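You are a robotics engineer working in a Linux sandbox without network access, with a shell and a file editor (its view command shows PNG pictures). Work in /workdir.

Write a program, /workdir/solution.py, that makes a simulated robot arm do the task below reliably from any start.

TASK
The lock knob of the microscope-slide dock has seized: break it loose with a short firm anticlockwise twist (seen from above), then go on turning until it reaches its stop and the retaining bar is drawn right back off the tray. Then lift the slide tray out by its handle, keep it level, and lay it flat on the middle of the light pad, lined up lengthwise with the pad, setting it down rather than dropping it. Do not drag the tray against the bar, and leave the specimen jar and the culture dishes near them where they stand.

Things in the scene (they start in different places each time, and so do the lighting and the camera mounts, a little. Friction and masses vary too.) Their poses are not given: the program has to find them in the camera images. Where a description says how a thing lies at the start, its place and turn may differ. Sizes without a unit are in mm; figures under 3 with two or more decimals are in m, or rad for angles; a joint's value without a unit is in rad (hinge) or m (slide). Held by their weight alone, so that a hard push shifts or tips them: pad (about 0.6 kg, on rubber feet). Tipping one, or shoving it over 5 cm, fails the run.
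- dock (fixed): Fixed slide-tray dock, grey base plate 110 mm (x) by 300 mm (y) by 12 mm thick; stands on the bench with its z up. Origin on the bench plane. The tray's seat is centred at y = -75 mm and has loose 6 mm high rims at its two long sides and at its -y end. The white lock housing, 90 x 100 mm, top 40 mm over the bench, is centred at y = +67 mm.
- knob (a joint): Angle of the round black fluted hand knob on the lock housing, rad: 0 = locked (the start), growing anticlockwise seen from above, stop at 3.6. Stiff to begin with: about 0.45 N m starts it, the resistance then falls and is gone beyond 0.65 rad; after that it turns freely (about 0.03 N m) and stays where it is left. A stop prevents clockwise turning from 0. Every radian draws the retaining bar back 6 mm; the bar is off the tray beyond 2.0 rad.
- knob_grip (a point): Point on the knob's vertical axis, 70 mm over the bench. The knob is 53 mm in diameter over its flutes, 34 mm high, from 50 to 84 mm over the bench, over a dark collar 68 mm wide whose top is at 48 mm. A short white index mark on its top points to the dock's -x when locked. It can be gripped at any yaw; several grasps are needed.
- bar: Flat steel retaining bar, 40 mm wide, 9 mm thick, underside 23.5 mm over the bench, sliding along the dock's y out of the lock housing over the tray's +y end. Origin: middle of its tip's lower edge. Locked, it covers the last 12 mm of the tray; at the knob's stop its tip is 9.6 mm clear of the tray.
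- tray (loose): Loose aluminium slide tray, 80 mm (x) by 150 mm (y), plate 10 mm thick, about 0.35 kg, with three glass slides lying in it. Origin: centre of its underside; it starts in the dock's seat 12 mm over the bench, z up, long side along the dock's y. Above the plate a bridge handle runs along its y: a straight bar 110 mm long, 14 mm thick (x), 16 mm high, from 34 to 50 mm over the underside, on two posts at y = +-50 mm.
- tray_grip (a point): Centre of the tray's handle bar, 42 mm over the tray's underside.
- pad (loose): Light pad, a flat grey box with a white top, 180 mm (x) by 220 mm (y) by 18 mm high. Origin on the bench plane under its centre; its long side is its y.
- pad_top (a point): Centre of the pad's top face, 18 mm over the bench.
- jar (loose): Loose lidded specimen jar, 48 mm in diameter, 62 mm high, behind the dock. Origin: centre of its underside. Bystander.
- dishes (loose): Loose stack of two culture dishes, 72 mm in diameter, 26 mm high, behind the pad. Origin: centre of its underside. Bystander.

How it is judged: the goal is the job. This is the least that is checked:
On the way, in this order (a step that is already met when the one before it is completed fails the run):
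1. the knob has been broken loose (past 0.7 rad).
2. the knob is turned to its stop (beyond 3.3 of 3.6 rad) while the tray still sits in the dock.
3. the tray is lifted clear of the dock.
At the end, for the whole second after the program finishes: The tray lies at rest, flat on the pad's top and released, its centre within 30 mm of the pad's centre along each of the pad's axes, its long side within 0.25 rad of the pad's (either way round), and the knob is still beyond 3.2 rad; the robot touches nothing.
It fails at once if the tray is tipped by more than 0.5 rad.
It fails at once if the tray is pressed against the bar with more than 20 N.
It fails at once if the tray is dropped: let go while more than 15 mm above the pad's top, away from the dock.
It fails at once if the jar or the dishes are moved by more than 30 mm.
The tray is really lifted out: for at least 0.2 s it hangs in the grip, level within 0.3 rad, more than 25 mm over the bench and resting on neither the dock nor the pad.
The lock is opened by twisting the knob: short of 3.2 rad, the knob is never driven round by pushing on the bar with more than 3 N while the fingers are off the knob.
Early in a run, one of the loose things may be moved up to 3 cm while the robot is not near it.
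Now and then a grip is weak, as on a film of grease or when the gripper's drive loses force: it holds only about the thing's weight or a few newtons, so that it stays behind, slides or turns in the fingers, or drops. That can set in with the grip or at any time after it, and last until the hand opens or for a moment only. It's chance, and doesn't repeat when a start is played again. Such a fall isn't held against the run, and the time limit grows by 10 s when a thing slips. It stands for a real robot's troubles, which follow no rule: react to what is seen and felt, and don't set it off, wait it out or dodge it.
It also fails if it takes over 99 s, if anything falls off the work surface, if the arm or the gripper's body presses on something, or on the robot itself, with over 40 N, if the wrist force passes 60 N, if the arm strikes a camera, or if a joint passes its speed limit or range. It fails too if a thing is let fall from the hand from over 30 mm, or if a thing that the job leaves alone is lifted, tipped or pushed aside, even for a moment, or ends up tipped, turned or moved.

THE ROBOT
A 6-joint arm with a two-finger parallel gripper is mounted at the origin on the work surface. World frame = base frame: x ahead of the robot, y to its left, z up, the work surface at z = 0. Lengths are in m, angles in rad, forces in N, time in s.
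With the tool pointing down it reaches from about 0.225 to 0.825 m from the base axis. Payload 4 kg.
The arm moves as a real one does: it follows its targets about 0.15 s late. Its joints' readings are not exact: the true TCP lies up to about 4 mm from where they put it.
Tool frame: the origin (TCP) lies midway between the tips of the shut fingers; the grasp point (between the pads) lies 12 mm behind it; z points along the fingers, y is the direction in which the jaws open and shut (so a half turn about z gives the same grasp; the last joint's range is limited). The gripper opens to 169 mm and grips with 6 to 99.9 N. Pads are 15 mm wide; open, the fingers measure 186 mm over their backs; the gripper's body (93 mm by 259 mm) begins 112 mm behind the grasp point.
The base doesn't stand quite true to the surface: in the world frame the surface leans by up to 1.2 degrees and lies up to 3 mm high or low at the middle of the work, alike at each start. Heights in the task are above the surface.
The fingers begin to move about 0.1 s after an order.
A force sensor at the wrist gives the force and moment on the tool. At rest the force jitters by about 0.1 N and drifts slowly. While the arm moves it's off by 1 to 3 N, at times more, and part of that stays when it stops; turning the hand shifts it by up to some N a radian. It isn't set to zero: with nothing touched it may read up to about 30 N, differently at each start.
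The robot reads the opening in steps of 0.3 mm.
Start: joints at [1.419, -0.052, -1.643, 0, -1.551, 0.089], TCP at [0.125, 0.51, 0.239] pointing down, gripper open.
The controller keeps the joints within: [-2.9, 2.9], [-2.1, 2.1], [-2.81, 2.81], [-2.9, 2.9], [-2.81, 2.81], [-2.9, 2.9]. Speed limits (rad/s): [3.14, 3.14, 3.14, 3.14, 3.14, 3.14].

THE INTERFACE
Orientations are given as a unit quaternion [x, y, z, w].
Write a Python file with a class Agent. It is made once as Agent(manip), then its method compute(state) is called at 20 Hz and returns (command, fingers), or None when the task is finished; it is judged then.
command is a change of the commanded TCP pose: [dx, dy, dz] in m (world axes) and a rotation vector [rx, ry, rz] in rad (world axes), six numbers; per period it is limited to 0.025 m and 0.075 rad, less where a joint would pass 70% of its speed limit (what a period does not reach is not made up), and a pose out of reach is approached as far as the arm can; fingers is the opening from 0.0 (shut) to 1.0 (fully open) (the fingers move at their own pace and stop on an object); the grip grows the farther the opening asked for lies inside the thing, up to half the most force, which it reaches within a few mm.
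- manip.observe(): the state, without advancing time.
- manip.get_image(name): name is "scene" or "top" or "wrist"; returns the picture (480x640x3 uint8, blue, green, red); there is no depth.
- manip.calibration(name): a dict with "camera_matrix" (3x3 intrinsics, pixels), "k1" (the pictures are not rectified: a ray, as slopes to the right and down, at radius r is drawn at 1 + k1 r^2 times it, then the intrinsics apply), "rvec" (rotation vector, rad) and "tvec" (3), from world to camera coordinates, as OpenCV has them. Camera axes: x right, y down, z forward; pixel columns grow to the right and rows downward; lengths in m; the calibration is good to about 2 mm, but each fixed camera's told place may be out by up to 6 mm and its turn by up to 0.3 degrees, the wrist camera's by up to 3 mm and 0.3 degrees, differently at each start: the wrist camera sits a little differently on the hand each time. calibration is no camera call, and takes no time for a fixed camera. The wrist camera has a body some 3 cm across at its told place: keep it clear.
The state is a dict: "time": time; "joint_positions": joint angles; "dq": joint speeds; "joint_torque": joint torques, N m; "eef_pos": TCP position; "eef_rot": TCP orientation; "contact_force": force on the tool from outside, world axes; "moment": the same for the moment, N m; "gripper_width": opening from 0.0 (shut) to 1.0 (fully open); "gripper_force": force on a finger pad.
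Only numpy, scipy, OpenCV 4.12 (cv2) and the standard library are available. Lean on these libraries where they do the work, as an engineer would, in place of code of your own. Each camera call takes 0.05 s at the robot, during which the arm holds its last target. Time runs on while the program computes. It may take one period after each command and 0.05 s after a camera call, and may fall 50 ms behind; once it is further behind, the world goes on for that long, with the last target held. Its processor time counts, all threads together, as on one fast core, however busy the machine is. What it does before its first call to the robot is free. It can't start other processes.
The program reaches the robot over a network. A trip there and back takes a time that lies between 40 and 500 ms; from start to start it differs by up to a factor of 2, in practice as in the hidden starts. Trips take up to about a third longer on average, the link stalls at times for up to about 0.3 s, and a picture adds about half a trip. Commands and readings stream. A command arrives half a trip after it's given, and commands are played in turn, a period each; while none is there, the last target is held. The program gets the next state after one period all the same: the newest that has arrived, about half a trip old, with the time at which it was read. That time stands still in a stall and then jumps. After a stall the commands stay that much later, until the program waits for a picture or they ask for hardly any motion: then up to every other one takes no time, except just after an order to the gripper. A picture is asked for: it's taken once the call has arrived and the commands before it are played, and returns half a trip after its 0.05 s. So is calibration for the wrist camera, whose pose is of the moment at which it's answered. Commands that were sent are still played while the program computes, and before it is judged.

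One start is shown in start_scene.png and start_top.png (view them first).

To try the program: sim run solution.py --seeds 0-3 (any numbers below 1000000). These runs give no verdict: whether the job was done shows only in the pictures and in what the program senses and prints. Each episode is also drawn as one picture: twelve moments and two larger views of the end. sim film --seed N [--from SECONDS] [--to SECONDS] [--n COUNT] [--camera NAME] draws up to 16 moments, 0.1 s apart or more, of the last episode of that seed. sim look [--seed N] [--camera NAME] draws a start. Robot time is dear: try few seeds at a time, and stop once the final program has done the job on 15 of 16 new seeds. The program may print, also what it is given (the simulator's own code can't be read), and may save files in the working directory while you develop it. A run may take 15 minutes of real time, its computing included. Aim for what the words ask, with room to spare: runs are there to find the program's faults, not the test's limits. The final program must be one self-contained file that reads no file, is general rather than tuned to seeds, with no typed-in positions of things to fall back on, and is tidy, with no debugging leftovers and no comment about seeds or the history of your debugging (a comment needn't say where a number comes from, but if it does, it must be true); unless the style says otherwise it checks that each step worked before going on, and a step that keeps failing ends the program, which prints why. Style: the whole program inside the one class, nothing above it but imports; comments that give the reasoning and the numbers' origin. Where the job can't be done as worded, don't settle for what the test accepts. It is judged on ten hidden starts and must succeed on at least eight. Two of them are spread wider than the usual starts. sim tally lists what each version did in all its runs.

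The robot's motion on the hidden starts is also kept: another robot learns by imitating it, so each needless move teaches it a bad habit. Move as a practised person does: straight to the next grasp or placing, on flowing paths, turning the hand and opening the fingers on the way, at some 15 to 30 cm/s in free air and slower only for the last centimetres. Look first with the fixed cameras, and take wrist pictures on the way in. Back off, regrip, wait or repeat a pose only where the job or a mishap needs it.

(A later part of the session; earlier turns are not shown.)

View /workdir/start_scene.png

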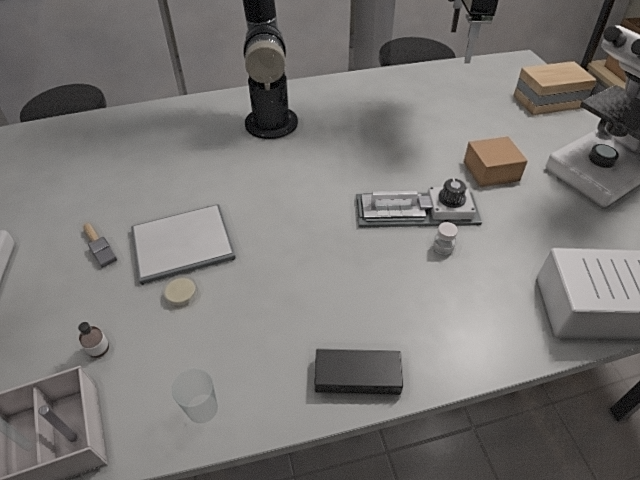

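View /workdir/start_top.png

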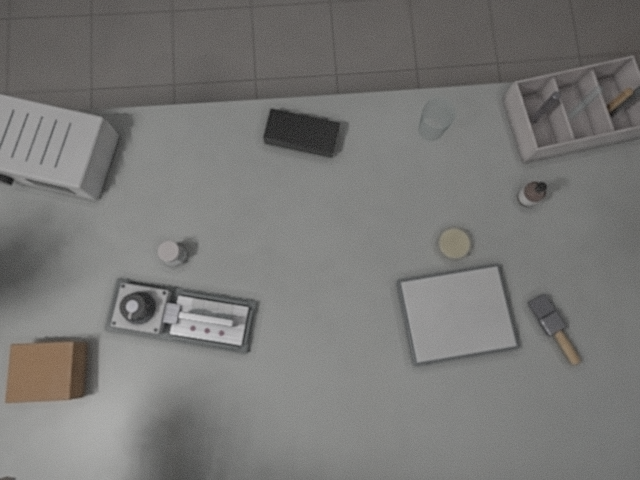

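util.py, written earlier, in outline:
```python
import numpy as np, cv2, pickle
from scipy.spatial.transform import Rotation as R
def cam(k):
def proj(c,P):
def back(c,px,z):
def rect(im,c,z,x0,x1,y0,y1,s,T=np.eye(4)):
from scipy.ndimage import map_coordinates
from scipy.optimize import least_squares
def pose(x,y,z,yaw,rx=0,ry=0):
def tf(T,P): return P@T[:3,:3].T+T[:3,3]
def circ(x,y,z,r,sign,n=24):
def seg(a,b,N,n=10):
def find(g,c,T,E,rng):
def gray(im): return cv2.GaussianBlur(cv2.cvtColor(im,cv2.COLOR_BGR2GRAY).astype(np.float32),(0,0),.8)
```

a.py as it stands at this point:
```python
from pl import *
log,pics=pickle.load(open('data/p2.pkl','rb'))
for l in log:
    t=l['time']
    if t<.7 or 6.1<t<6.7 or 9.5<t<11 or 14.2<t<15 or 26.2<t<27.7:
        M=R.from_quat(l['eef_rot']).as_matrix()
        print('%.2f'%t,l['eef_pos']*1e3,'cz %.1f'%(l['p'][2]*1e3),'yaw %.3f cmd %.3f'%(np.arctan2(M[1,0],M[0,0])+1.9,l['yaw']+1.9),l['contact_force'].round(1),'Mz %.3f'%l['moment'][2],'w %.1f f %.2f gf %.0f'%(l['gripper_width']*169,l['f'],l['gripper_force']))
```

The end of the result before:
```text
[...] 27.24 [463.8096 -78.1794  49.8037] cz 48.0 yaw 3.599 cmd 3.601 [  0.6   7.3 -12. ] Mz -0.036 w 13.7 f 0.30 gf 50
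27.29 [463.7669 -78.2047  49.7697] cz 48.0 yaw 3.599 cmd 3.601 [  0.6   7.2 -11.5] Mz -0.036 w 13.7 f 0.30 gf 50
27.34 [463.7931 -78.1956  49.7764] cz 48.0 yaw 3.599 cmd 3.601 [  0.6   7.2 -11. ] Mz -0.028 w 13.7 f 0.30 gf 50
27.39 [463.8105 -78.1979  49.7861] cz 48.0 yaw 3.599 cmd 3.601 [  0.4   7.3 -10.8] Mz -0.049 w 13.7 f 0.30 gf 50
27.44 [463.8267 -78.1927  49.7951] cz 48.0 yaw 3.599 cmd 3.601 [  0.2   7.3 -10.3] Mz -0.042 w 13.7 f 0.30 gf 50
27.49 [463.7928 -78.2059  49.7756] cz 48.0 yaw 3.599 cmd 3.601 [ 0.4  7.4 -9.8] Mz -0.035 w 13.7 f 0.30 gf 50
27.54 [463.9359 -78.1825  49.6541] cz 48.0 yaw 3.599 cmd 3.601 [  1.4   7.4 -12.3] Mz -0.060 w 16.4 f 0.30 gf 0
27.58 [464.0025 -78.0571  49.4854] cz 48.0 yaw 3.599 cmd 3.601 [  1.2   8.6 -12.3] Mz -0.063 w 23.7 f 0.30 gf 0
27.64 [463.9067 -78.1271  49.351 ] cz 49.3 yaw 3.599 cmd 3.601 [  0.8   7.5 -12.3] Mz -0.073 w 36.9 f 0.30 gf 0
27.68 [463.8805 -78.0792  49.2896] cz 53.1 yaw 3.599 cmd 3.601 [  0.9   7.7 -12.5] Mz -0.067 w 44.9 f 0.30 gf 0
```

```bash
cd /workdir; cat > solution.py <<'E'
import functools
from types import SimpleNamespace

import cv2
import numpy as np
from scipy.ndimage import convolve1d, map_coordinates
from scipy.optimize import least_squares
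from scipy.spatial.transform import Rotation


class Agent:
    """Unlocks the slide dock, lifts the tray out and lays it on the light pad.

    The job is one generator, `_job`, which sets `target` and `opening` and yields once a period.
    Things are found by matching models of their edges to the pictures: roughly with the top
    camera, then exactly with the wrist camera on the way in.

    A pose is [x, y, z, yaw, lean about x, lean about y], in m and rad. A hand pose with no lean
    points straight down, and its yaw is the heading of the tool's x, the wrist camera's side.
    """

    class Failed(Exception):
        """A step did not work, and trying again is of no use."""

    # The robot, from its description.
    PERIOD = 0.05
    STROKE = 0.169
    WRIST_RANGE = 2.8  # the last joint's 2.9 rad, less a margin
    POINT_DOWN = np.diag([1.0, -1.0, -1.0, 1.0])

    # The things, from the task's description.
    KNOB_Y, KNOB_TOP, KNOB_WIDTH, KNOB_STOP = 0.067, 0.084, 0.053, 3.6
    SEAT_Y, SEAT_Z = -0.075, 0.012
    HANDLE_WIDTH = 0.014
    PAD_TOP = 0.018
    JAR_TOP = 0.062

    # Fingertip heights, over the bench for the knob and over its underside for the tray.
    KNOB_GRIP_Z = 0.057  # 27 mm of pad on the flutes, 9 mm clear of the collar
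    KNOB_LOOK_Z = 0.110  # 26 mm over the knob; all four screws show between the fingers
    TRAY_GRIP_Z = 0.022  # deep, so that the handle can slide 28 mm before it is lost
    TRAY_LOOK_Z = 0.098  # level with KNOB_LOOK_Z while the tray is in its seat

    WIDE = 0.080  # opening that clears the knob by 13 mm a side and leaves the tray in view
    NARROW = 0.044  # opening that clears the handle by 15 mm a side
    SQUEEZE = 0.009  # an order this far inside a thing gives the full grip, 50 N

    # Speeds, as (m/s, rad/s); a command may turn the hand by at most 1.5 rad/s.
    FAST, NEAR, SLOW = (0.28, 1.4), (0.16, 0.8), (0.06, 0.4)
    CREEP = (0.006, 0.04)  # contact is felt some 0.3 s late: this overruns it by 2 mm, 0.012 rad
    TRIES = 4

    # Picture channels: log brightness and log(red / green). Logs make the lighting drop out.
    LIGHT, RED = 0, 1

    def __init__(self, manip):
        self.manip = manip
        self.state = self.target = self.sent = None
        self.opening = self.STROKE
        self.dock = self.pad = None
        self.knob_angle = 0.0
        self._build_models()
        self.script = self._job()

    def compute(self, state):
        self.state = state
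        if self.target is None:
            self.target = self.sent = self._hand()
        try:
            next(self.script)
        except StopIteration:
            return None
        except self.Failed as reason:
            print(f"Giving up: {reason}.")
            return None
        old, new = self._frame(self.sent), self._frame(self.target)
        self.sent = self.target
        turn = Rotation.from_matrix(new[:3, :3] @ old[:3, :3].T).as_rotvec()
        return np.r_[new[:3, 3] - old[:3, 3], turn], self.opening / self.STROKE

    # ------------------------------------------------------------------ the job

    def _job(self):
        yield from self._survey()
        tray = yield from self._unlock()
        for _ in range(self.TRIES + 1):
            if (yield from self._take(tray)):
                tray = yield from self._carry_to_pad(tray)
            tray = yield from self._let_go_and_look(tray)
            if self._lies_on_pad(tray):
                print("Done: the tray lies on the middle of the pad.")
                return
            print("The tray is not in its place: taking it again.")
        raise self.Failed("the tray could not be brought to the middle of the pad")

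    def _survey(self):
        """Calibrate the wrist camera and find the dock and the pad, before anything moves."""
        self.wrist = self._camera("wrist")
        self.wrist.extrinsic = self.wrist.extrinsic @ self._frame(self._hand()) @ self.POINT_DOWN
        # The arm settles some 2 mm onto its commanded pose at the first command. That happens
        # while the pictures are taken, and the commands are then counted from where it is.
        yield
        self._locate_fingers()
        for name in ("top", "scene", "top"):
            view = self._view(name)
            if self.dock is None:
                self.dock = self._find_on_bench(view, self.dock_outline, 2 * np.pi)
            if self.pad is None:
                self.pad = self._find_on_bench(view, self.pad_edges, np.pi)
            if self.dock is not None and self.pad is not None:
                self.rough_dock = self.dock
                self.target = self.sent = np.r_[self._hand()[:4], 0.0, 0.0]
                return
        raise self.Failed(f"the {'dock' if self.dock is None else 'pad'} is not to be seen")

    def _unlock(self):
        """Turn the knob to its stop. Ends over the tray's handle and returns the tray's pose."""
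        # The last joint spans 5.8 rad, so one grasp can do all 3.6. Starting lengthwise to the
        # dock shows its marks best and ends within half a radian of the tray's grasp.
        over = self._at_knob(self.KNOB_LOOK_Z, self.dock[3] - np.pi / 2)
        yield from self._move(*self._round_base(over), opening={0: self.WIDE})
        self._locate_dock()
        end_yaw = self.target[3] + self.KNOB_STOP
        for _ in range(self.TRIES + 1):
            yaw = end_yaw - (self.KNOB_STOP - self.knob_angle)
            yield from self._reach_knob(yaw)
            at_stop = (yield from self._close_on(self.KNOB_WIDTH)) and (yield from self._twist())
            if not at_stop:
                # A slipping grip hides how far the knob went; its index mark tells.
                self._locate_dock()
            yield from self._open_to(self.WIDE)
            if self._knob_at_stop():
                tray = yield from self._approach_seat()
                if self._knob_at_stop():
                    return tray
            print(f"The knob is only at {self.knob_angle:.2f} rad: gripping it again.")
        raise self.Failed("the knob would not turn to its stop")

    def _knob_at_stop(self):
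        # The index mark reads to about 0.03 rad.
        return self.knob_angle > self.KNOB_STOP - 0.08

    def _at_knob(self, height, yaw):
        """Hand pose on the knob's axis, as near to `yaw` as leaves room for the whole turn."""
        pose = self._offset(self.dock, 0, self.KNOB_Y, height)
        middle = self._wrist_zero(pose)
        to_go = self.KNOB_STOP - self.knob_angle
        room = self.WRIST_RANGE - 0.15
        yaw = self._nearest(yaw, middle - to_go / 2, 2 * np.pi)
        pose[3] = np.clip(yaw, middle - room, middle + room - to_go)
        return pose

    def _reach_knob(self, yaw):
        """Bring the open fingers round the knob: from over it, over the tray, or in place."""
        grip = self._at_knob(self.KNOB_GRIP_Z, yaw)
        legs = []
        if np.linalg.norm(grip[:2] - self.target[:2]) > 0.03:
            legs.append((self._at_knob(self.KNOB_LOOK_Z, yaw), self.FAST))
        if self.target[2] > grip[2] + 0.02:
            legs += [(self._offset(grip, 0, 0, 0.025), self.NEAR), (grip, self.NEAR)]
        else:
            legs.append((grip, self.FAST))
        if (yield from self._move(*legs, until=self._force_over(20))):
            yield from self._move((self._offset(self._hand(), 0, 0, 0.03), self.NEAR))
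            raise self.Failed("the fingers met something on the way to the knob")

    def _twist(self):
        """Break the knob loose and turn on in one sweep. True if the stop was felt where due."""
        start, start_angle = self.target, self.knob_angle
        idle_moment = self.state["moment"][2]
        jammed = self._force_over(35)
        peak = 0.0

        def angle():
            return start_angle + self._hand()[3] - start[3]

        def torque():
            return idle_moment - self.state["moment"][2]

        def blocked():
            # Past the stiff 0.65 rad the knob takes 0.03 N m; ten times that is the stop.
            return angle() > 0.9 and torque() > 0.3

        def interrupted():
            nonlocal peak
            peak = max(peak, torque())
            # A seized knob pushes back with 0.45 N m. If it never did, the fingers are slipping.
            slipping = start_angle < 0.2 and angle() > 0.4 and peak < 0.2
            return slipping or blocked() or jammed()

        def turned_to(knob_angle):
            return start + [0, 0, 0, knob_angle - start_angle, 0, 0]

        yield from self._move((turned_to(max(self.KNOB_STOP - 0.1, start_angle)), self.FAST),
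                              (turned_to(self.KNOB_STOP - 0.005), self.SLOW),
                              (turned_to(self.KNOB_STOP + 0.04), self.CREEP), until=interrupted)
        at_stop = blocked() and angle() > self.KNOB_STOP - 0.05
        if blocked():
            self.target = turned_to(angle())  # stop leaning on it
        if at_stop:
            self.knob_angle = self.KNOB_STOP
        return at_stop

    def _approach_seat(self):
        """Go from the knob to over the tray, and look at both. Returns the tray's pose."""
        seat = self._offset(self.dock, 0, self.SEAT_Y, self.SEAT_Z)
        # Stopping 15 mm short of the handle's middle keeps the whole knob in the picture.
        over = self._at_handle(self._offset(seat, 0, 0.015, 0), self.TRAY_LOOK_Z)
        rise = self.KNOB_LOOK_Z - self.KNOB_GRIP_Z - 0.01
        yield from self._move((self._offset(self.target, 0, 0, rise), self.FAST),
                              (over, self.FAST))
        for _ in range(self.TRIES):
            view = self._view("wrist")
            self._read_knob(view)
            # The seat fixes the tray's height and lean, and its rims leave a few mm of play.
            tray = self._find_near(view, self.tray_edges, seat, 0.012, 0.08,
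                                   [0.01, 0.01, 0.0003, 0.1, 0, 0])
            if tray is None:
                tray = self._find_loose_tray(view, seat)
            if tray is not None:
                return tray
        raise self.Failed("the tray is not to be seen in the dock")

    def _at_handle(self, tray, height):
        """Hand pose over the handle's middle, with the jaws across it."""
        pose = self._offset(tray, 0, 0, height)
        pose[3] = self._reachable_yaw(pose, tray[3] + np.pi / 2)
        return pose

    def _take(self, tray):
        """Grip the tray's handle from above. True if it is between the fingers."""
        grip = self._at_handle(tray, self.TRAY_GRIP_Z)
        legs = [(self._offset(grip, 0, 0, 0.04), self.NEAR), (grip, self.NEAR)]
        if np.linalg.norm(grip[:2] - self.target[:2]) > 0.03 or abs(grip[3] - self.target[3]) > 0.3:
            legs.insert(0, (self._at_handle(tray, self.TRAY_LOOK_Z), self.FAST))
        if (yield from self._move(*legs, until=self._force_over(15),
                                  opening={len(legs) - 2: self.NARROW})):
            self.target = self._hand()
            return False
        # The pad may have been moved since the survey: look again while the fingers shut.
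        self.opening = self.HANDLE_WIDTH - self.SQUEEZE
        yield
        self._recheck_pad()
        return (yield from self._close_on(self.HANDLE_WIDTH))

    def _carry_to_pad(self, tray):
        """Lift the tray, carry it level and set it down. Returns about where it now is."""
        in_hand = np.linalg.inv(self._frame(self.target)) @ self._frame(tray)
        snagged = self._force_over(15)
        yield from self._move(*self._carry_legs(in_hand),
                              until=lambda: self._lost_grip() or snagged())
        if not self._lost_grip():
            if snagged():
                yield from self._lower_until_touch(self._at_handle(tray, self.TRAY_GRIP_Z))
                return tray
            view = self._view("wrist")
            self._locate_pad(view)
            in_hand = self._check_hold(view, in_hand)
            yield from self._lower_until_touch(self._hand_for(in_hand, self.PAD_TOP))
        return self._pose(self._frame(self._hand()) @ in_hand)

    def _hand_for(self, in_hand, height):
        """Hand pose that holds the tray level and lengthwise at `height` over the pad's base."""
        tray = self._frame(self._offset(self.pad, 0, 0, height))
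        options = []
        for half_turn in (0, np.pi):
            pose = self._pose(tray @ self._frame([0, 0, 0, half_turn, 0, 0])
                              @ np.linalg.inv(in_hand))
            pose[3] = self._reachable_yaw(pose, pose[3], 2 * np.pi)
            options.append(pose)
        return min(options, key=lambda pose: abs(pose[3] - self.target[3]))

    def _carry_legs(self, in_hand):
        """An arch from where the tray lies to over the pad, no higher than it has to be."""
        start, end = self.target, self._hand_for(in_hand, self.JAR_TOP + 0.018)
        knob = self._offset(self.dock, 0, self.KNOB_Y, self.KNOB_TOP)
        line = np.linspace(start, end, 30)
        # The tray reaches 85 mm from its centre and the knob 27 mm from its axis.
        passes_knob = np.linalg.norm(line[:, :2] - knob[:2], axis=1).min() < 0.125
        # The 28 mm clear the knob even if the handle slides down to the fingertips.
        top = knob[2] + self.TRAY_GRIP_Z + 0.028 if passes_knob else end[2]
        length = np.linalg.norm(end[:2] - start[:2])
        beyond = end + (start - end) * min(0.05 / max(length, 1e-3), 0.5)
        beyond[2] = top
        return [(self._offset(start, 0, 0, 0.012), self.SLOW),  # out of the 6 mm rims
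                (np.r_[start[:2], top, start[3], beyond[4:]], self.FAST),
                (beyond, self.FAST), (end, self.FAST)]

    def _lower_until_touch(self, rest):
        """Lower the tray to the hand pose `rest`, and on until the wrist feels it being borne."""
        hanging = self.state["contact_force"][2]
        felt = 0

        def borne():
            # The tray weighs 3.4 N. The sensor is off by up to 3 N in motion, so only a lasting
            # push counts, and until the last few mm only a clear one.
            nonlocal felt
            close = self.state["eef_pos"][2] < rest[2] + 0.004
            push = self.state["contact_force"][2] - hanging
            felt = felt + 1 if push > (2.5 if close else 7.0) else 0
            return felt >= 2 or self._lost_grip()

        if not (yield from self._move((self._offset(rest, 0, 0, 0.012), self.NEAR),
                                      (self._offset(rest, 0, 0, 0.001), self.SLOW),
                                      (self._offset(rest, 0, 0, -0.012), self.CREEP), until=borne)):
            raise self.Failed("nothing was felt under the tray, so it is not let go")
        self.target = np.r_[self.target[:2], self.state["eef_pos"][2], self.target[3:]]

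    def _let_go_and_look(self, guess):
        """Open, rise clear and find the tray, which is thought to be near `guess`."""
        yield from self._open_to(self.WIDE - 0.015)
        for height in (0.115, 0.17, 0.25):
            above = np.r_[guess[:2], self.dock[2] + height, self.target[3], 0.0, 0.0]
            rise = max(min(above[2] - self.target[2], 0.05), 0.0)
            yield from self._move((self._offset(self.target, 0, 0, rise), self.FAST),
                                  (above, self.FAST))
            tray = self._find_loose_tray(self._view("wrist"), guess)
            if tray is None:
                continue
            if np.hypot(*tray[4:]) > 0.5:
                raise self.Failed("the tray has tipped over")
            return tray
        raise self.Failed("the tray is nowhere to be seen")

    def _lies_on_pad(self, tray):
        """True within half the task's allowances, 30 mm and 0.25 rad, and flat."""
        on_pad = self._pose(np.linalg.inv(self._frame(self.pad)) @ self._frame(tray))
        return (np.abs(on_pad[:2]).max() < 0.015 and np.hypot(*on_pad[4:]) < 0.1
                and abs(self._nearest(on_pad[3], 0, np.pi)) < 0.125)

    # ------------------------------------------------------------------ moving and feeling

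    def _move(self, *legs, until=None, opening=None):
        """Flow through legs of (pose, speeds). True if `until` cut the move short.

        `opening` maps the number of a leg to the opening that is ordered as it begins.
        """
        poses = np.array([self.target] + [pose for pose, _ in legs])
        steps = np.diff(poses, axis=0)
        sizes = np.c_[np.linalg.norm(steps[:, :3], axis=1), np.linalg.norm(steps[:, 3:], axis=1)]
        times = np.r_[0, np.cumsum((sizes / [speeds for _, speeds in legs]).max(axis=1) + 1e-6)]
        # A 0.4 s Hann window gives gentle starts and stops and rounds corners by under 10 mm.
        window = np.hanning(9)
        clock = np.arange(-0.1, times[-1] + 0.2, self.PERIOD)
        path = np.stack([np.interp(clock, times, column) for column in poses.T], axis=1)
        path = convolve1d(path, window / window.sum(), axis=0, mode="nearest")
        for now, pose in zip(clock, path):
            if until is not None and until():
                return True
            leg = int(np.searchsorted(times[1:], now))
            self.opening = (opening or {}).get(leg, self.opening)
            self.target = pose
            yield
        return False

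    def _round_base(self, goal):
        """Legs of a straight move, bent where it would come within 0.33 m of the base."""
        line = np.linspace(self.target, goal, 12)[1:]
        radius = np.linalg.norm(line[:, :2], axis=1, keepdims=True)
        line[:, :2] *= np.maximum(min(0.33, radius[-1, 0]) / radius, 1)
        return [(pose, self.FAST) for pose in line]

    def _wait_for(self, condition):
        """Hold still until `condition` is met; 1.5 s covers the slowest link and a stall."""
        deadline = self.state["time"] + 1.5
        while not condition():
            if self.state["time"] > deadline:
                return False
            yield
        return True

    def _close_on(self, width):
        """Shut the fingers. True if they stop on something of that width."""
        self.opening = width - self.SQUEEZE
        if not (yield from self._wait_for(lambda: self._gap() < width + 0.002)):
            return False
        arrived = self.state["time"]
        yield from self._wait_for(lambda: self.state["time"] > arrived + 0.04)
        return self._gap() > width - 0.004

    def _open_to(self, width):
        """Open the fingers; returns as soon as they are off what they held."""
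        free = min(self._gap() + 0.003, width - 0.003)
        self.opening = width
        if not (yield from self._wait_for(lambda: self._gap() > free)):
            raise self.Failed("the fingers do not open")

    def _gap(self):
        return self.state["gripper_width"] * self.STROKE

    def _lost_grip(self):
        return self._gap() < self.HANDLE_WIDTH - 0.004

    def _force_over(self, limit):
        """A test for the wrist force changing by `limit`; the sensor's offset turns with the hand."""
        def force():
            return Rotation.from_quat(self.state["eef_rot"]).inv().apply(self.state["contact_force"])
        idle = force()
        return lambda: np.linalg.norm(force() - idle) > limit

    def _hand(self):
        """The hand's pose as last read, with its yaw unwrapped like the last joint's angle."""
        frame = np.eye(4)
        frame[:3, :3] = Rotation.from_quat(self.state["eef_rot"]).as_matrix()
        frame[:3, 3] = self.state["eef_pos"]
        pose = self._pose(frame @ self.POINT_DOWN)
        joints = self.state["joint_positions"]
        pose[3] = self._nearest(pose[3], joints[0] - joints[5], 2 * np.pi)
        return pose

    @staticmethod
    def _wrist_zero(pose):
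        """The hand's yaw at `pose` with the last joint at 0: the first joint's angle there."""
        # At the start pose the first joint is 0.089 rad ahead of the TCP's bearing, at 0.525 m.
        return np.arctan2(pose[1], pose[0]) + 0.047 / np.hypot(pose[0], pose[1])

    def _reachable_yaw(self, pose, yaw, period=np.pi):
        """Of the yaws equivalent to `yaw`, the nearest that the last joint can reach at `pose`."""
        options = self._nearest(yaw, self.target[3], period) + period * np.arange(-2, 3)
        beyond = np.abs(options - self._wrist_zero(pose)) > self.WRIST_RANGE
        return options[np.argmin(np.abs(options - self.target[3]) + 100 * beyond)]

    # ------------------------------------------------------------------ poses

    @staticmethod
    def _nearest(angle, to, period):
        return angle + period * np.round((to - angle) / period)

    @staticmethod
    def _frame(pose):
        frame = np.eye(4)
        frame[:3, :3] = (cv2.Rodrigues(np.array([pose[4], pose[5], 0.0]))[0]
                         @ cv2.Rodrigues(np.array([0.0, 0.0, pose[3]]))[0])
        frame[:3, 3] = pose[:3]
        return frame

    @staticmethod
    def _pose(frame):
        lean = Rotation.align_vectors([frame[:3, 2]], [[0, 0, 1]])[0]
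        heading = lean.inv().apply(frame[:3, 0])
        return np.r_[frame[:3, 3], np.arctan2(heading[1], heading[0]), lean.as_rotvec()[:2]]

    def _offset(self, pose, x, y, z):
        """`pose` shifted along its own axes."""
        return np.r_[(self._frame(pose) @ [x, y, z, 1])[:3], pose[3:]]

    # ------------------------------------------------------------------ finding the things

    def _build_models(self):
        """Edge models. A row is: point, tangent, direction to the higher side, channel, signed.

        Sizes that the task does not give were measured in wrist pictures.
        """
        def line(start, end, higher, count, signed=True):
            tangent = np.subtract(end, start) / np.linalg.norm(np.subtract(end, start))
            return np.c_[np.linspace(start, end, count),
                         np.tile([*tangent, *higher, self.LIGHT, signed], (count, 1))]

        def box(half_x, half_y, y, z, outward, count, signed=True):
            sides = []
            for s in (-1, 1):
                sides.append(line([s * half_x, y - 0.85 * half_y, z],
                                  [s * half_x, y + 0.85 * half_y, z],
                                  [s * outward, 0, 0], count, signed))
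                sides.append(line([-0.85 * half_x, y + s * half_y, z],
                                  [0.85 * half_x, y + s * half_y, z],
                                  [0, s * outward, 0], count, signed))
            return np.vstack(sides)

        def circle(x, y, z, radius, outward, count, channel=self.LIGHT):
            a = np.linspace(0, 2 * np.pi, count, endpoint=False)
            ray = np.c_[np.cos(a), np.sin(a), 0 * a]
            return np.c_[[x, y, z] + radius * ray, np.cross([0, 0, 1], ray), outward * ray,
                         np.tile([channel, True], (count, 1))]

        # From afar: the grey plate, the white housing and the dark collar.
        self.dock_outline = np.vstack([box(0.055, 0.150, -0.015, 0.012, 1, 5),
                                       box(0.045, 0.050, self.KNOB_Y, 0.040, -1, 5),
                                       circle(0, self.KNOB_Y, 0.048, 0.034, 1, 16)])
        # From near: the knob's bright cap and the housing's four dark screws. They are round, so
        # blur and exposure do not shift their centres.
        self.dock_marks = np.vstack([circle(0, self.KNOB_Y, 0.0854, 0.012, -1, 32)]
                                    + [circle(x, self.KNOB_Y + y, 0.041, 0.004, 1, 12)
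                                       for x in (-0.038, 0.038) for y in (-0.043, 0.043)])
        # The white top inside the pad's grey border.
        self.pad_edges = box(0.082, 0.102, 0, self.PAD_TOP, -1, 14)
        # The red specimens on the slides, and the plate, which may be lighter or darker than
        # what it lies on.
        self.tray_edges = np.vstack([box(0.040, 0.075, 0, 0.010, 1, 12, signed=False)]
                                    + [circle(-0.0215, y, 0.0105, 0.006, -1, 16, self.RED)
                                       for y in (-0.03, 0, 0.03)])
        # The dark pads of the wide-open fingers, in the tool's frame: their tips and their far
        # long edges. The studded pad's face is set back by 1 mm.
        pads = []
        for side, y in ((-1, -self.STROKE / 2), (1, self.STROKE / 2 + 0.001)):
            pads.append(line([-0.005, y, -0.0015], [0.005, y, -0.0015], [0, -side, 0], 10))
            pads.append(line([-0.0073, y, -0.006], [-0.0073, y, -0.04], [0, -side, 0], 14))
        self.finger_edges = np.vstack(pads)

    def _locate_fingers(self):
        """Correct the wrist camera's told place, out by up to 3 mm, by where it sees the fingers."""
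        view = self._view("wrist", mask_hand=False)
        view.extrinsic = self.wrist.extrinsic
        seen, support = self._fit(view, self.finger_edges, np.zeros(6),
                                  [0.004, 0.004, 0.002, 0.005, 0, 0], reaches=(10, 4, 2))
        if support > 0.6:
            self.wrist.extrinsic = self.wrist.extrinsic @ self._frame(seen)
        else:
            print("The fingers were not made out: using the wrist camera's told place.")

    def _find_on_bench(self, view, edges, symmetry):
        """Search all the bench within the arm's reach."""
        pose = self._search(view, edges, [0.52, 0, 0], (0.30, 0.58),
                            np.arange(-symmetry / 2, symmetry / 2, 0.07), cell=0.004)
        pose, support = self._fit(view, edges, pose, [0.01, 0.01, 0, 0.1, 0, 0])
        return pose if support > 0.5 else None

    def _find_near(self, view, edges, guess, reach, turn, spread, cell=0.002):
        """Search within `reach` and `turn` of `guess`, then fit."""
        pose = self._search(view, edges, guess, (reach, reach),
                            guess[3] + np.arange(-turn, turn + 1e-6, 0.04), cell)
        pose, support = self._fit(view, edges, np.r_[pose[:4], guess[4:]], spread)
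        return pose if support > 0.5 else None

    def _locate_dock(self):
        """Place the dock exactly, and read the knob, from over the knob."""
        for _ in range(self.TRIES):
            view = self._view("wrist")
            # The top camera's told place and turn allow an error of 12 mm, the arm's 4 mm more.
            dock = self._find_near(view, self.dock_marks, self.dock, 0.025, 0.08,
                                   [0.01, 0.01, 0.005, 0.1, 0.005, 0.005], cell=0.0015)
            if dock is not None:
                self.dock = dock
                if self._read_knob(view):
                    return
        raise self.Failed("the wrist camera cannot make out the knob")

    def _read_knob(self, view):
        """Set `knob_angle` from the white index mark. False if that is not in view."""
        dock, _ = self._fit(view, self.dock_marks, self.dock, [0.005, 0.005, 0.002, 0.01, 0, 0])
        # The mark runs from the cap's rim, 12 mm out, to the knob's, and points to -x at 0.
        angles = np.arange(-1.0, 2 * np.pi - 1.0, 0.01)
        rays = -np.c_[np.cos(angles), np.sin(angles), 0 * angles]
        points = np.linspace(0.015, 0.021, 5)[:, None, None] * rays + [0, self.KNOB_Y, 0.085]
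        light = self._sample(view, self.LIGHT, self._project(view, dock, points)).mean(axis=0)
        if np.isnan(light).all():
            return False
        light = np.nan_to_num(light - np.nanmedian(light))
        if light.max() < 0.4:  # white on black gives about 1
            return False
        mark = (light > light.max() / 2) & (np.abs(angles - angles[light.argmax()]) < 0.3)
        angle = angles[mark].mean()
        self.knob_angle = 0.0 if angle < 0.06 else min(angle, self.KNOB_STOP)
        return True

    def _recheck_pad(self):
        """Follow the pad with the top camera; if the arm hides it, the last sighting stands."""
        guess = np.r_[self.pad[:2], 0, self.pad[3], 0, 0]
        pad = self._find_near(self._view("top"), self.pad_edges, guess, 0.06, 0.32,
                              [0.01, 0.01, 0, 0.1, 0, 0], cell=0.004)
        if pad is not None:
            # Both cameras have seen the dock by now, which shows the top camera's error.
            self.pad = pad + np.r_[self.dock[:3] - self.rough_dock[:3], 0, self.dock[4:]]

    def _locate_pad(self, view):
        """Place the pad exactly from the part of its outline that shows round the tray."""
        pad = self._find_near(view, self.pad_edges, self.pad, 0.045, 0.2,
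                              [0.01, 0.01, 0.005, 0.1, 0.002, 0.002], cell=0.003)
        if pad is not None:
            self.pad = pad

    def _check_hold(self, view, in_hand):
        """The tray's frame in the hand: as gripped, unless it is seen to have slid or swung."""
        hand = self._frame(self._hand())
        expected = self._pose(hand @ in_hand)
        tray = self._find_loose_tray(view, expected, held=True)
        if tray is None or (np.abs(tray - expected)[:3].max() < 0.004
                            and np.abs(tray - expected)[4:].max() < 0.05):
            return in_hand
        print("The tray has shifted in the fingers: allowing for it.")
        return np.linalg.inv(hand) @ self._frame(tray)

    def _find_loose_tray(self, view, guess, held=False):
        """Find the tray when its height and lean are in doubt: it may lie across an edge."""
        spread = [0.02, 0.02, 0.02, 0.2, 0.1, 0.1]
        tray, support = self._fit(view, self.tray_edges, guess, spread)
        if support > 0.8:
            return tray
        if held:
            centre, reach, yaws = guess - [0, 0, 0.01, 0, 0, 0], 0.03, guess[3:4]
        else:
            centre = np.r_[guess[:2], self.dock[2] + self.SEAT_Z]
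            reach, yaws = 0.15, np.arange(-np.pi, np.pi, 0.06)
        found = self._search(view, self.tray_edges, centre, (reach, reach), yaws, cell=0.0025)
        fits = [(tray, support)] + [
            self._fit(view, self.tray_edges, np.r_[found[:4], lean], spread, reaches=(9, 6, 3, 2))
            for lean in ((0, 0), (0.2, 0), (-0.2, 0), (0, 0.2), (0, -0.2))]
        tray, support = max(fits, key=lambda fit: fit[1])
        return tray if support > 0.55 else None

    # ------------------------------------------------------------------ pictures

    def _camera(self, name):
        told = self.manip.calibration(name)
        self.state = self.manip.observe()
        extrinsic = np.eye(4)
        extrinsic[:3, :3] = cv2.Rodrigues(np.asarray(told["rvec"], float))[0]
        extrinsic[:3, 3] = np.ravel(told["tvec"])
        return SimpleNamespace(matrix=np.asarray(told["camera_matrix"], float), k1=told["k1"],
                               extrinsic=extrinsic)

    def _view(self, name, mask_hand=True):
        """A picture's two channels with its camera. What the hand hides is NaN."""
        picture = cv2.GaussianBlur(self.manip.get_image(name).astype(np.float32), (0, 0), 0.8)
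        self.state = self.manip.observe()
        if name == "wrist":
            view = SimpleNamespace(**vars(self.wrist))
            if mask_hand:
                picture[self._hand_mask(picture.shape[:2])] = np.nan
            tool = self._frame(self._hand()) @ self.POINT_DOWN
            view.extrinsic = self.wrist.extrinsic @ np.linalg.inv(tool)
        else:
            view = self._camera(name)
        blue, green, red = cv2.split(picture + 15)  # the 15 keeps noise in the black parts small
        view.channels = [np.log(blue + green + red), np.log(red / green)]
        return view

    def _hand_mask(self, shape):
        """The wrist picture's pixels that show the hand, as measured in such pictures."""
        mask = np.zeros(shape, np.uint8)
        mask[355:] = 1  # the gripper's body
        for side in (-1, 1):
            corners = np.array([[x, side * (self._gap() / 2 + y), z]
                                for z, half, thick in ((0.001, 0.009, 0.009), (-0.09, 0.013, 0.022))
                                for x in (-half, half) for y in (-0.001, thick)])
            pixels = self._project(self.wrist, np.zeros(6), corners)
            cv2.fillConvexPoly(mask, cv2.convexHull(pixels.round().astype(np.int32)), 1)
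        return mask > 0

    def _project(self, view, pose, points):
        to_camera = view.extrinsic @ self._frame(pose)
        rays = points @ to_camera[:3, :3].T + to_camera[:3, 3]
        slopes = rays[..., :2] / rays[..., 2:]
        slopes *= 1 + view.k1 * (slopes ** 2).sum(axis=-1, keepdims=True)
        return slopes @ view.matrix[:2, :2].T + view.matrix[:2, 2]

    @staticmethod
    def _sample(view, channel, pixels):
        return map_coordinates(view.channels[channel], [pixels[..., 1], pixels[..., 0]],
                               order=1, cval=np.nan)

    def _search(self, view, edges, centre, reach, yaws, cell):
        """The level pose, on a grid about `centre`, at which the picture's edges best match.

        The picture is redrawn as a plan at each height in the model, which removes the parallax.
        A pose's score is then a sum of shifted maps of how well each cell shows such an edge.
        """
        span = np.round(np.divide(reach, cell)).astype(int)
        border = int(np.linalg.norm(edges[:, :2], axis=1).max() / cell) + 2
        corner = np.asarray(centre[:2]) - (span + border) * cell
        size = 2 * (span + border) + 1
        sectors = 24

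        @functools.cache
        def gradient(channel, z):
            # Drawn twice as finely and then halved, so that thin edges are not skipped.
            plan = [[cell / 2, 0, corner[0]], [0, cell / 2, corner[1]], [0, 0, centre[2] + z],
                    [0, 0, 1]]
            maps = cv2.initUndistortRectifyMap(
                view.matrix, np.array([view.k1, 0, 0, 0]), np.linalg.inv(view.extrinsic[:3] @ plan),
                np.eye(3), (2 * int(size[0]), 2 * int(size[1])), cv2.CV_32FC1)
            flat = cv2.pyrDown(cv2.remap(view.channels[channel], *maps, cv2.INTER_LINEAR,
                                         borderValue=np.nan))
            gx, gy = (np.nan_to_num(cv2.Sobel(flat, -1, i, 1 - i, scale=0.25)) for i in (1, 0))
            # Scaled so that all edges much stronger than 0.1 count alike.
            scale = np.sqrt(gx * gx + gy * gy + 0.1 ** 2)
            return gx / scale, gy / scale

        @functools.cache
        def response(channel, z, sector, signed):
            gx, gy = gradient(channel, z)
            a = 2 * np.pi * sector / sectors
            along = cv2.addWeighted(gx, np.cos(a), gy, np.sin(a), 0)
            along = np.maximum(along, 0) if signed else along
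            return np.square(np.square(along))

        best = (-1.0, None)
        for yaw in yaws:
            turn = self._frame([0, 0, 0, yaw, 0, 0])[:2, :2]
            shifts = np.round(edges[:, :2] @ turn.T / cell).astype(int) + border
            facing = np.round((np.arctan2(edges[:, 7], edges[:, 6]) + yaw) * sectors / (2 * np.pi))
            score = np.zeros(2 * span[::-1] + 1, np.float32)
            for (i, j), sector, (z, channel, signed) in zip(
                    shifts.tolist(), (facing % sectors).tolist(), edges[:, [2, 9, 10]].tolist()):
                score += response(int(channel), z, sector, signed)[j:j + score.shape[0],
                                                                   i:i + score.shape[1]]
            _, peak, _, place = cv2.minMaxLoc(score)
            if peak > best[0]:
                best = peak, np.r_[centre[:2] + (place - span) * cell, centre[2], yaw, 0, 0]
        return best[1]

    def _match_edges(self, view, edges, pose, reach):
        """For each model point, the picture's edge within `reach` pixels across it.

        Returns the edge's pixel, the normal, whether an edge was found and whether it is in view.
        """
        pixels = self._project(view, pose, edges[:, :3])
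        along, higher = (self._project(view, pose, edges[:, :3] + 1e-3 * edges[:, k:k + 3]) - pixels
                         for k in (3, 6))
        normals = along[:, ::-1] * [1, -1] / np.linalg.norm(along, axis=1, keepdims=True)
        normals *= np.sign((normals * higher).sum(axis=1, keepdims=True))
        offsets = np.arange(-reach - 1, reach + 1.1, 0.5)
        scan = pixels[:, None] + offsets[:, None] * normals[:, None]
        profile = np.where(edges[:, 9:10] == self.RED, self._sample(view, self.RED, scan),
                           self._sample(view, self.LIGHT, scan))
        visible = np.isfinite(profile[:, len(offsets) // 2])
        slope, offsets = np.nan_to_num(profile[:, 2:] - profile[:, :-2]), offsets[1:-1]
        slope = np.where(edges[:, 10:11] > 0, slope, np.abs(slope))
        # Of the slope's peaks, the nearer ones are preferred; a parabola gives the sub-pixel place.
        before, here, after = slope[:, :-2], slope[:, 1:-1], slope[:, 2:]
        merit = here * ((here >= before) & (here >= after)) * np.exp(-(offsets[1:-1] / reach) ** 2)
        pick = np.arange(len(edges)), merit.argmax(axis=1)
        bend = np.minimum((before - 2 * here + after)[pick], -1e-6)
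        shift = offsets[1:-1][pick[1]] + 0.25 * (before - after)[pick] / bend
        found = visible & (merit[pick] > 0) & (here[pick] > 0.02)  # 2 % a pixel is over the noise
        return pixels + shift[:, None] * normals, normals, found, visible

    def _fit(self, view, edges, guess, spread, reaches=(6, 3, 2)):
        """Fit a model to the picture; `spread` is how far each part of `guess` may be out.

        Returns the pose and the share of the model's visible points that lie on an edge.
        """
        guess, spread, change = np.asarray(guess, float), np.asarray(spread), np.zeros(6)

        def misses(change):
            pixels = self._project(view, guess + spread * change, edges[:, :3])
            return ((pixels - seen) * normals).sum(axis=1)[found]

        for reach in reaches:
            seen, normals, found, visible = self._match_edges(view, edges, guess + spread * change,
                                                              reach)
            if found.sum() < 12:
                return guess, 0.0
            change = least_squares(lambda change: np.r_[misses(change), 0.5 * change], change,
                                   loss="cauchy", f_scale=reach / 4, ftol=1e-3, max_nfev=12).x
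        # A model that is mostly out of view must not pass on the little that shows.
        support = (np.abs(misses(change)) < 1.0).sum() / max(visible.sum(), 0.6 * len(edges))
        return guess + spread * change, support
E
cat > off.py <<'E'
from util import *
import time, importlib, solution
class M:
    def __init__(s): s.st=None
    def set(s,im,k,st): s.im,s.k,s.st=im,k,st
    def get_image(s,n): return s.im
    def calibration(s,n): return s.k
    def observe(s): return s.st
class A(solution.Agent):
    def _fit(s,view,edges,*a,**k):
        t=time.process_time(); p,sup=super()._fit(view,edges,*a,**k); print('   fit',p,'sup %.2f'%sup,'%.0fms'%((time.process_time()-t)*1e3)); s.last=(view,edges,p); return p,sup
    def _search(s,*a,**k):
        t=time.process_time(); p=super()._search(*a,**k); print('   search',p,'%.0fms'%((time.process_time()-t)*1e3)); return p
    def draw(s,im,pose=None,edges=None):
        v,e,p=s.last; im=im.copy(); im[np.isnan(v.channels[0])]//=2
        for q in s._project(v,p if pose is None else pose,(e if edges is None else edges)[:,:3]): cv2.circle(im,(int(q[0]*16),int(q[1]*16)),12,(0,255,0),-1,cv2.LINE_AA,4)
        return im
def start(w):
    m=M(); a=A(m); m.set(*w); a.state=m.st
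    a.wrist=a._camera('wrist'); a.wrist.extrinsic=a.wrist.extrinsic@a._frame(a._hand())@a.POINT_DOWN; a._locate_fingers(); return m,a
def grid(I,n=2,name='m.png'):
    I=I+[0*I[0]]*(-len(I)%n); cv2.imwrite(name,np.vstack([np.hstack(I[i:i+n]) for i in range(0,len(I),n)]))
if __name__=='__main__':
    out=[]
    for f in ('s_110871','s_113717'):
        d=pickle.load(open(f'data/{f}.pkl','rb')); print(f); m,a=start((*d['wrist'],d['st']))
        for c in ('scene','top'):
            m.set(*d[c],d['st']); v=a._view(c); print(c); a.dock=a._find_on_bench(v,a.dock_outline,2*np.pi); a.pad=a._find_on_bench(v,a.pad_edges,np.pi)
    out.append(a.draw(a.draw(m.im),a.dock,a.dock_outline)); a.rough_dock=a.dock
    log,P=pickle.load(open('data/p2.pkl','rb'))
    S=lambda i:m.set(P[i]['im'],P[i]['k'],P[i]['st'])
    for i in (3,2,1,0): S(i); print('dock',i); a._locate_dock(); print(a.knob_angle, a._offset(a.dock,0,.067,.07))
    out.append(a.draw(m.im))
    S(4); v=a._view('wrist'); print('seat'); a._read_knob(v); print(a.knob_angle); seat=a._offset(a.dock,0,-.075,.012); print(seat)
    tray=a._find_near(v,a.tray_edges,seat,.012,.08,[0.01, 0.01, 0.0003, 0.1, 0, 0]); out.append(a.draw(m.im)); a._find_loose_tray(v,seat)
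    for i in (6,7,8):
        S(i); v=a._view('wrist'); h=a._hand(); e=a._offset(h,0,0,-.0292); e[3]-=np.pi/2; print('held',e); a._find_loose_tray(v,e,True)
    print('pad'); t=a.draw(m.im); a._locate_pad(v); out.append(a.draw(t))
    S(9); v=a._view('wrist'); print('end'); a._locate_pad(v); a._find_loose_tray(v,a._offset(a.pad,0,0,.018)); out.append(a.draw(m.im))
    a._find_loose_tray(v,a._offset(a.pad,0.05,0.06,.05)); S(10); a._recheck_pad(); out.append(a.draw(m.im))
    grid(out)
    m.set(*d['top'],d['st'])
    for i in range(1,7):
        m.im=cv2.imread(f'pics/look_{i}.png'); v=a._view('top'); print('look',i); a._find_on_bench(v,a.dock_outline,2*np.pi); a._find_on_bench(v,a.pad_edges,np.pi)
E
OMP_NUM_THREADS=1 python3 off.py
```

View /workdir/m.png

```text
s_110871
   fit [ 0.0002 -0.0024 -0.0001 -0.0039  0.      0.    ] sup 1.00 13ms
scene
   search [ 0.576  -0.268   0.      0.2884  0.      0.    ] 112ms
   fit [ 0.5701 -0.2707  0.      0.2617  0.      0.    ] sup 0.54 9ms
   search [ 0.568   0.268   0.     -0.0308  0.      0.    ] 35ms
   fit [ 0.5711  0.2686  0.     -0.0507  0.      0.    ] sup 0.88 8ms
top
   search [ 0.556  -0.26    0.      0.2884  0.      0.    ] 90ms
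   fit [ 0.5541 -0.2592  0.      0.2756  0.      0.    ] sup 0.70 8ms
   search [ 0.564   0.28    0.     -0.0308  0.      0.    ] 36ms
   fit [ 0.5628  0.2815  0.     -0.0571  0.      0.    ] sup 0.50 11ms
s_113717
   fit [-0.0002  0.0003 -0.0004 -0.0051  0.      0.    ] sup 1.00 7ms
scene
   search [ 0.476   0.26    0.     -0.2716  0.      0.    ] 95ms
   fit [ 0.4697  0.2642  0.     -0.3373  0.      0.    ] sup 0.61 11ms
   search [ 0.456  -0.076   0.      0.1092  0.      0.    ] 35ms
   fit [ 0.4573 -0.0803  0.      0.1378  0.      0.    ] sup 0.62 9ms
top
   search [ 0.488   0.26    0.     -0.2716  0.      0.    ] 93ms
   fit [ 0.4883  0.2615  0.     -0.2764  0.      0.    ] sup 0.62 8ms
   search [ 0.472  -0.08    0.      0.1092  0.      0.    ] 38ms
   fit [ 0.4683 -0.0767  0.      0.1332  0.      0.    ] sup 0.50 11ms
dock 3
   search [ 0.4793  0.2555  0.     -0.2764  0.      0.    ] 11ms
   fit [ 0.4775  0.2557  0.0023 -0.2841  0.0013  0.012 ] sup 0.95 10ms
   fit [ 0.4775  0.2557  0.0023 -0.2841  0.0013  0.012 ] sup 0.95 7ms
3.5200000000000045 [ 0.4971  0.3199  0.0722 -0.2841  0.0013  0.012 ]
dock 2
   search [ 0.4775  0.2557  0.0023 -0.2841  0.      0.    ] 12ms
   fit [ 0.4777  0.257   0.002  -0.2835  0.0095  0.0036] sup 1.00 11ms
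   fit [ 0.4777  0.257   0.002  -0.2835  0.0095  0.0036] sup 1.00 5ms
   search [ 0.4777  0.257   0.002  -0.2835  0.      0.    ] 12ms
   fit [ 0.4777  0.257   0.0022 -0.2841  0.0104  0.0022] sup 1.00 8ms
   fit [ 0.4777  0.257   0.0022 -0.2842  0.0104  0.0022] sup 1.00 7ms
   search [ 0.4777  0.257   0.0022 -0.2841  0.      0.    ] 12ms
   fit [ 0.4777  0.257   0.0022 -0.2846  0.0108  0.0016] sup 1.00 8ms
   fit [ 0.4777  0.257   0.0022 -0.2844  0.0108  0.0016] sup 1.00 6ms
   search [ 0.4777  0.257   0.0022 -0.2846  0.      0.    ] 11ms
   fit [ 0.4778  0.257   0.0022 -0.2847  0.0109  0.0011] sup 1.00 9ms
   fit [ 0.4777  0.257   0.0023 -0.2849  0.0109  0.0011] sup 1.00 7ms
Traceback (most recent call last):
  File "/workdir/off.py", line 32, in <module>
    for i in (3,2,1,0): S(i); print('dock',i); a._locate_dock(); print(a.knob_angle, a._offset(a.dock,0,.067,.07))
                                               ~~~~~~~~~~~~~~^^
  File "/workdir/solution.py", line 536, in _locate_dock
    raise self.Failed("the wrist camera cannot make out the knob")
solution.Agent.Failed: the wrist camera cannot make out the knob
```

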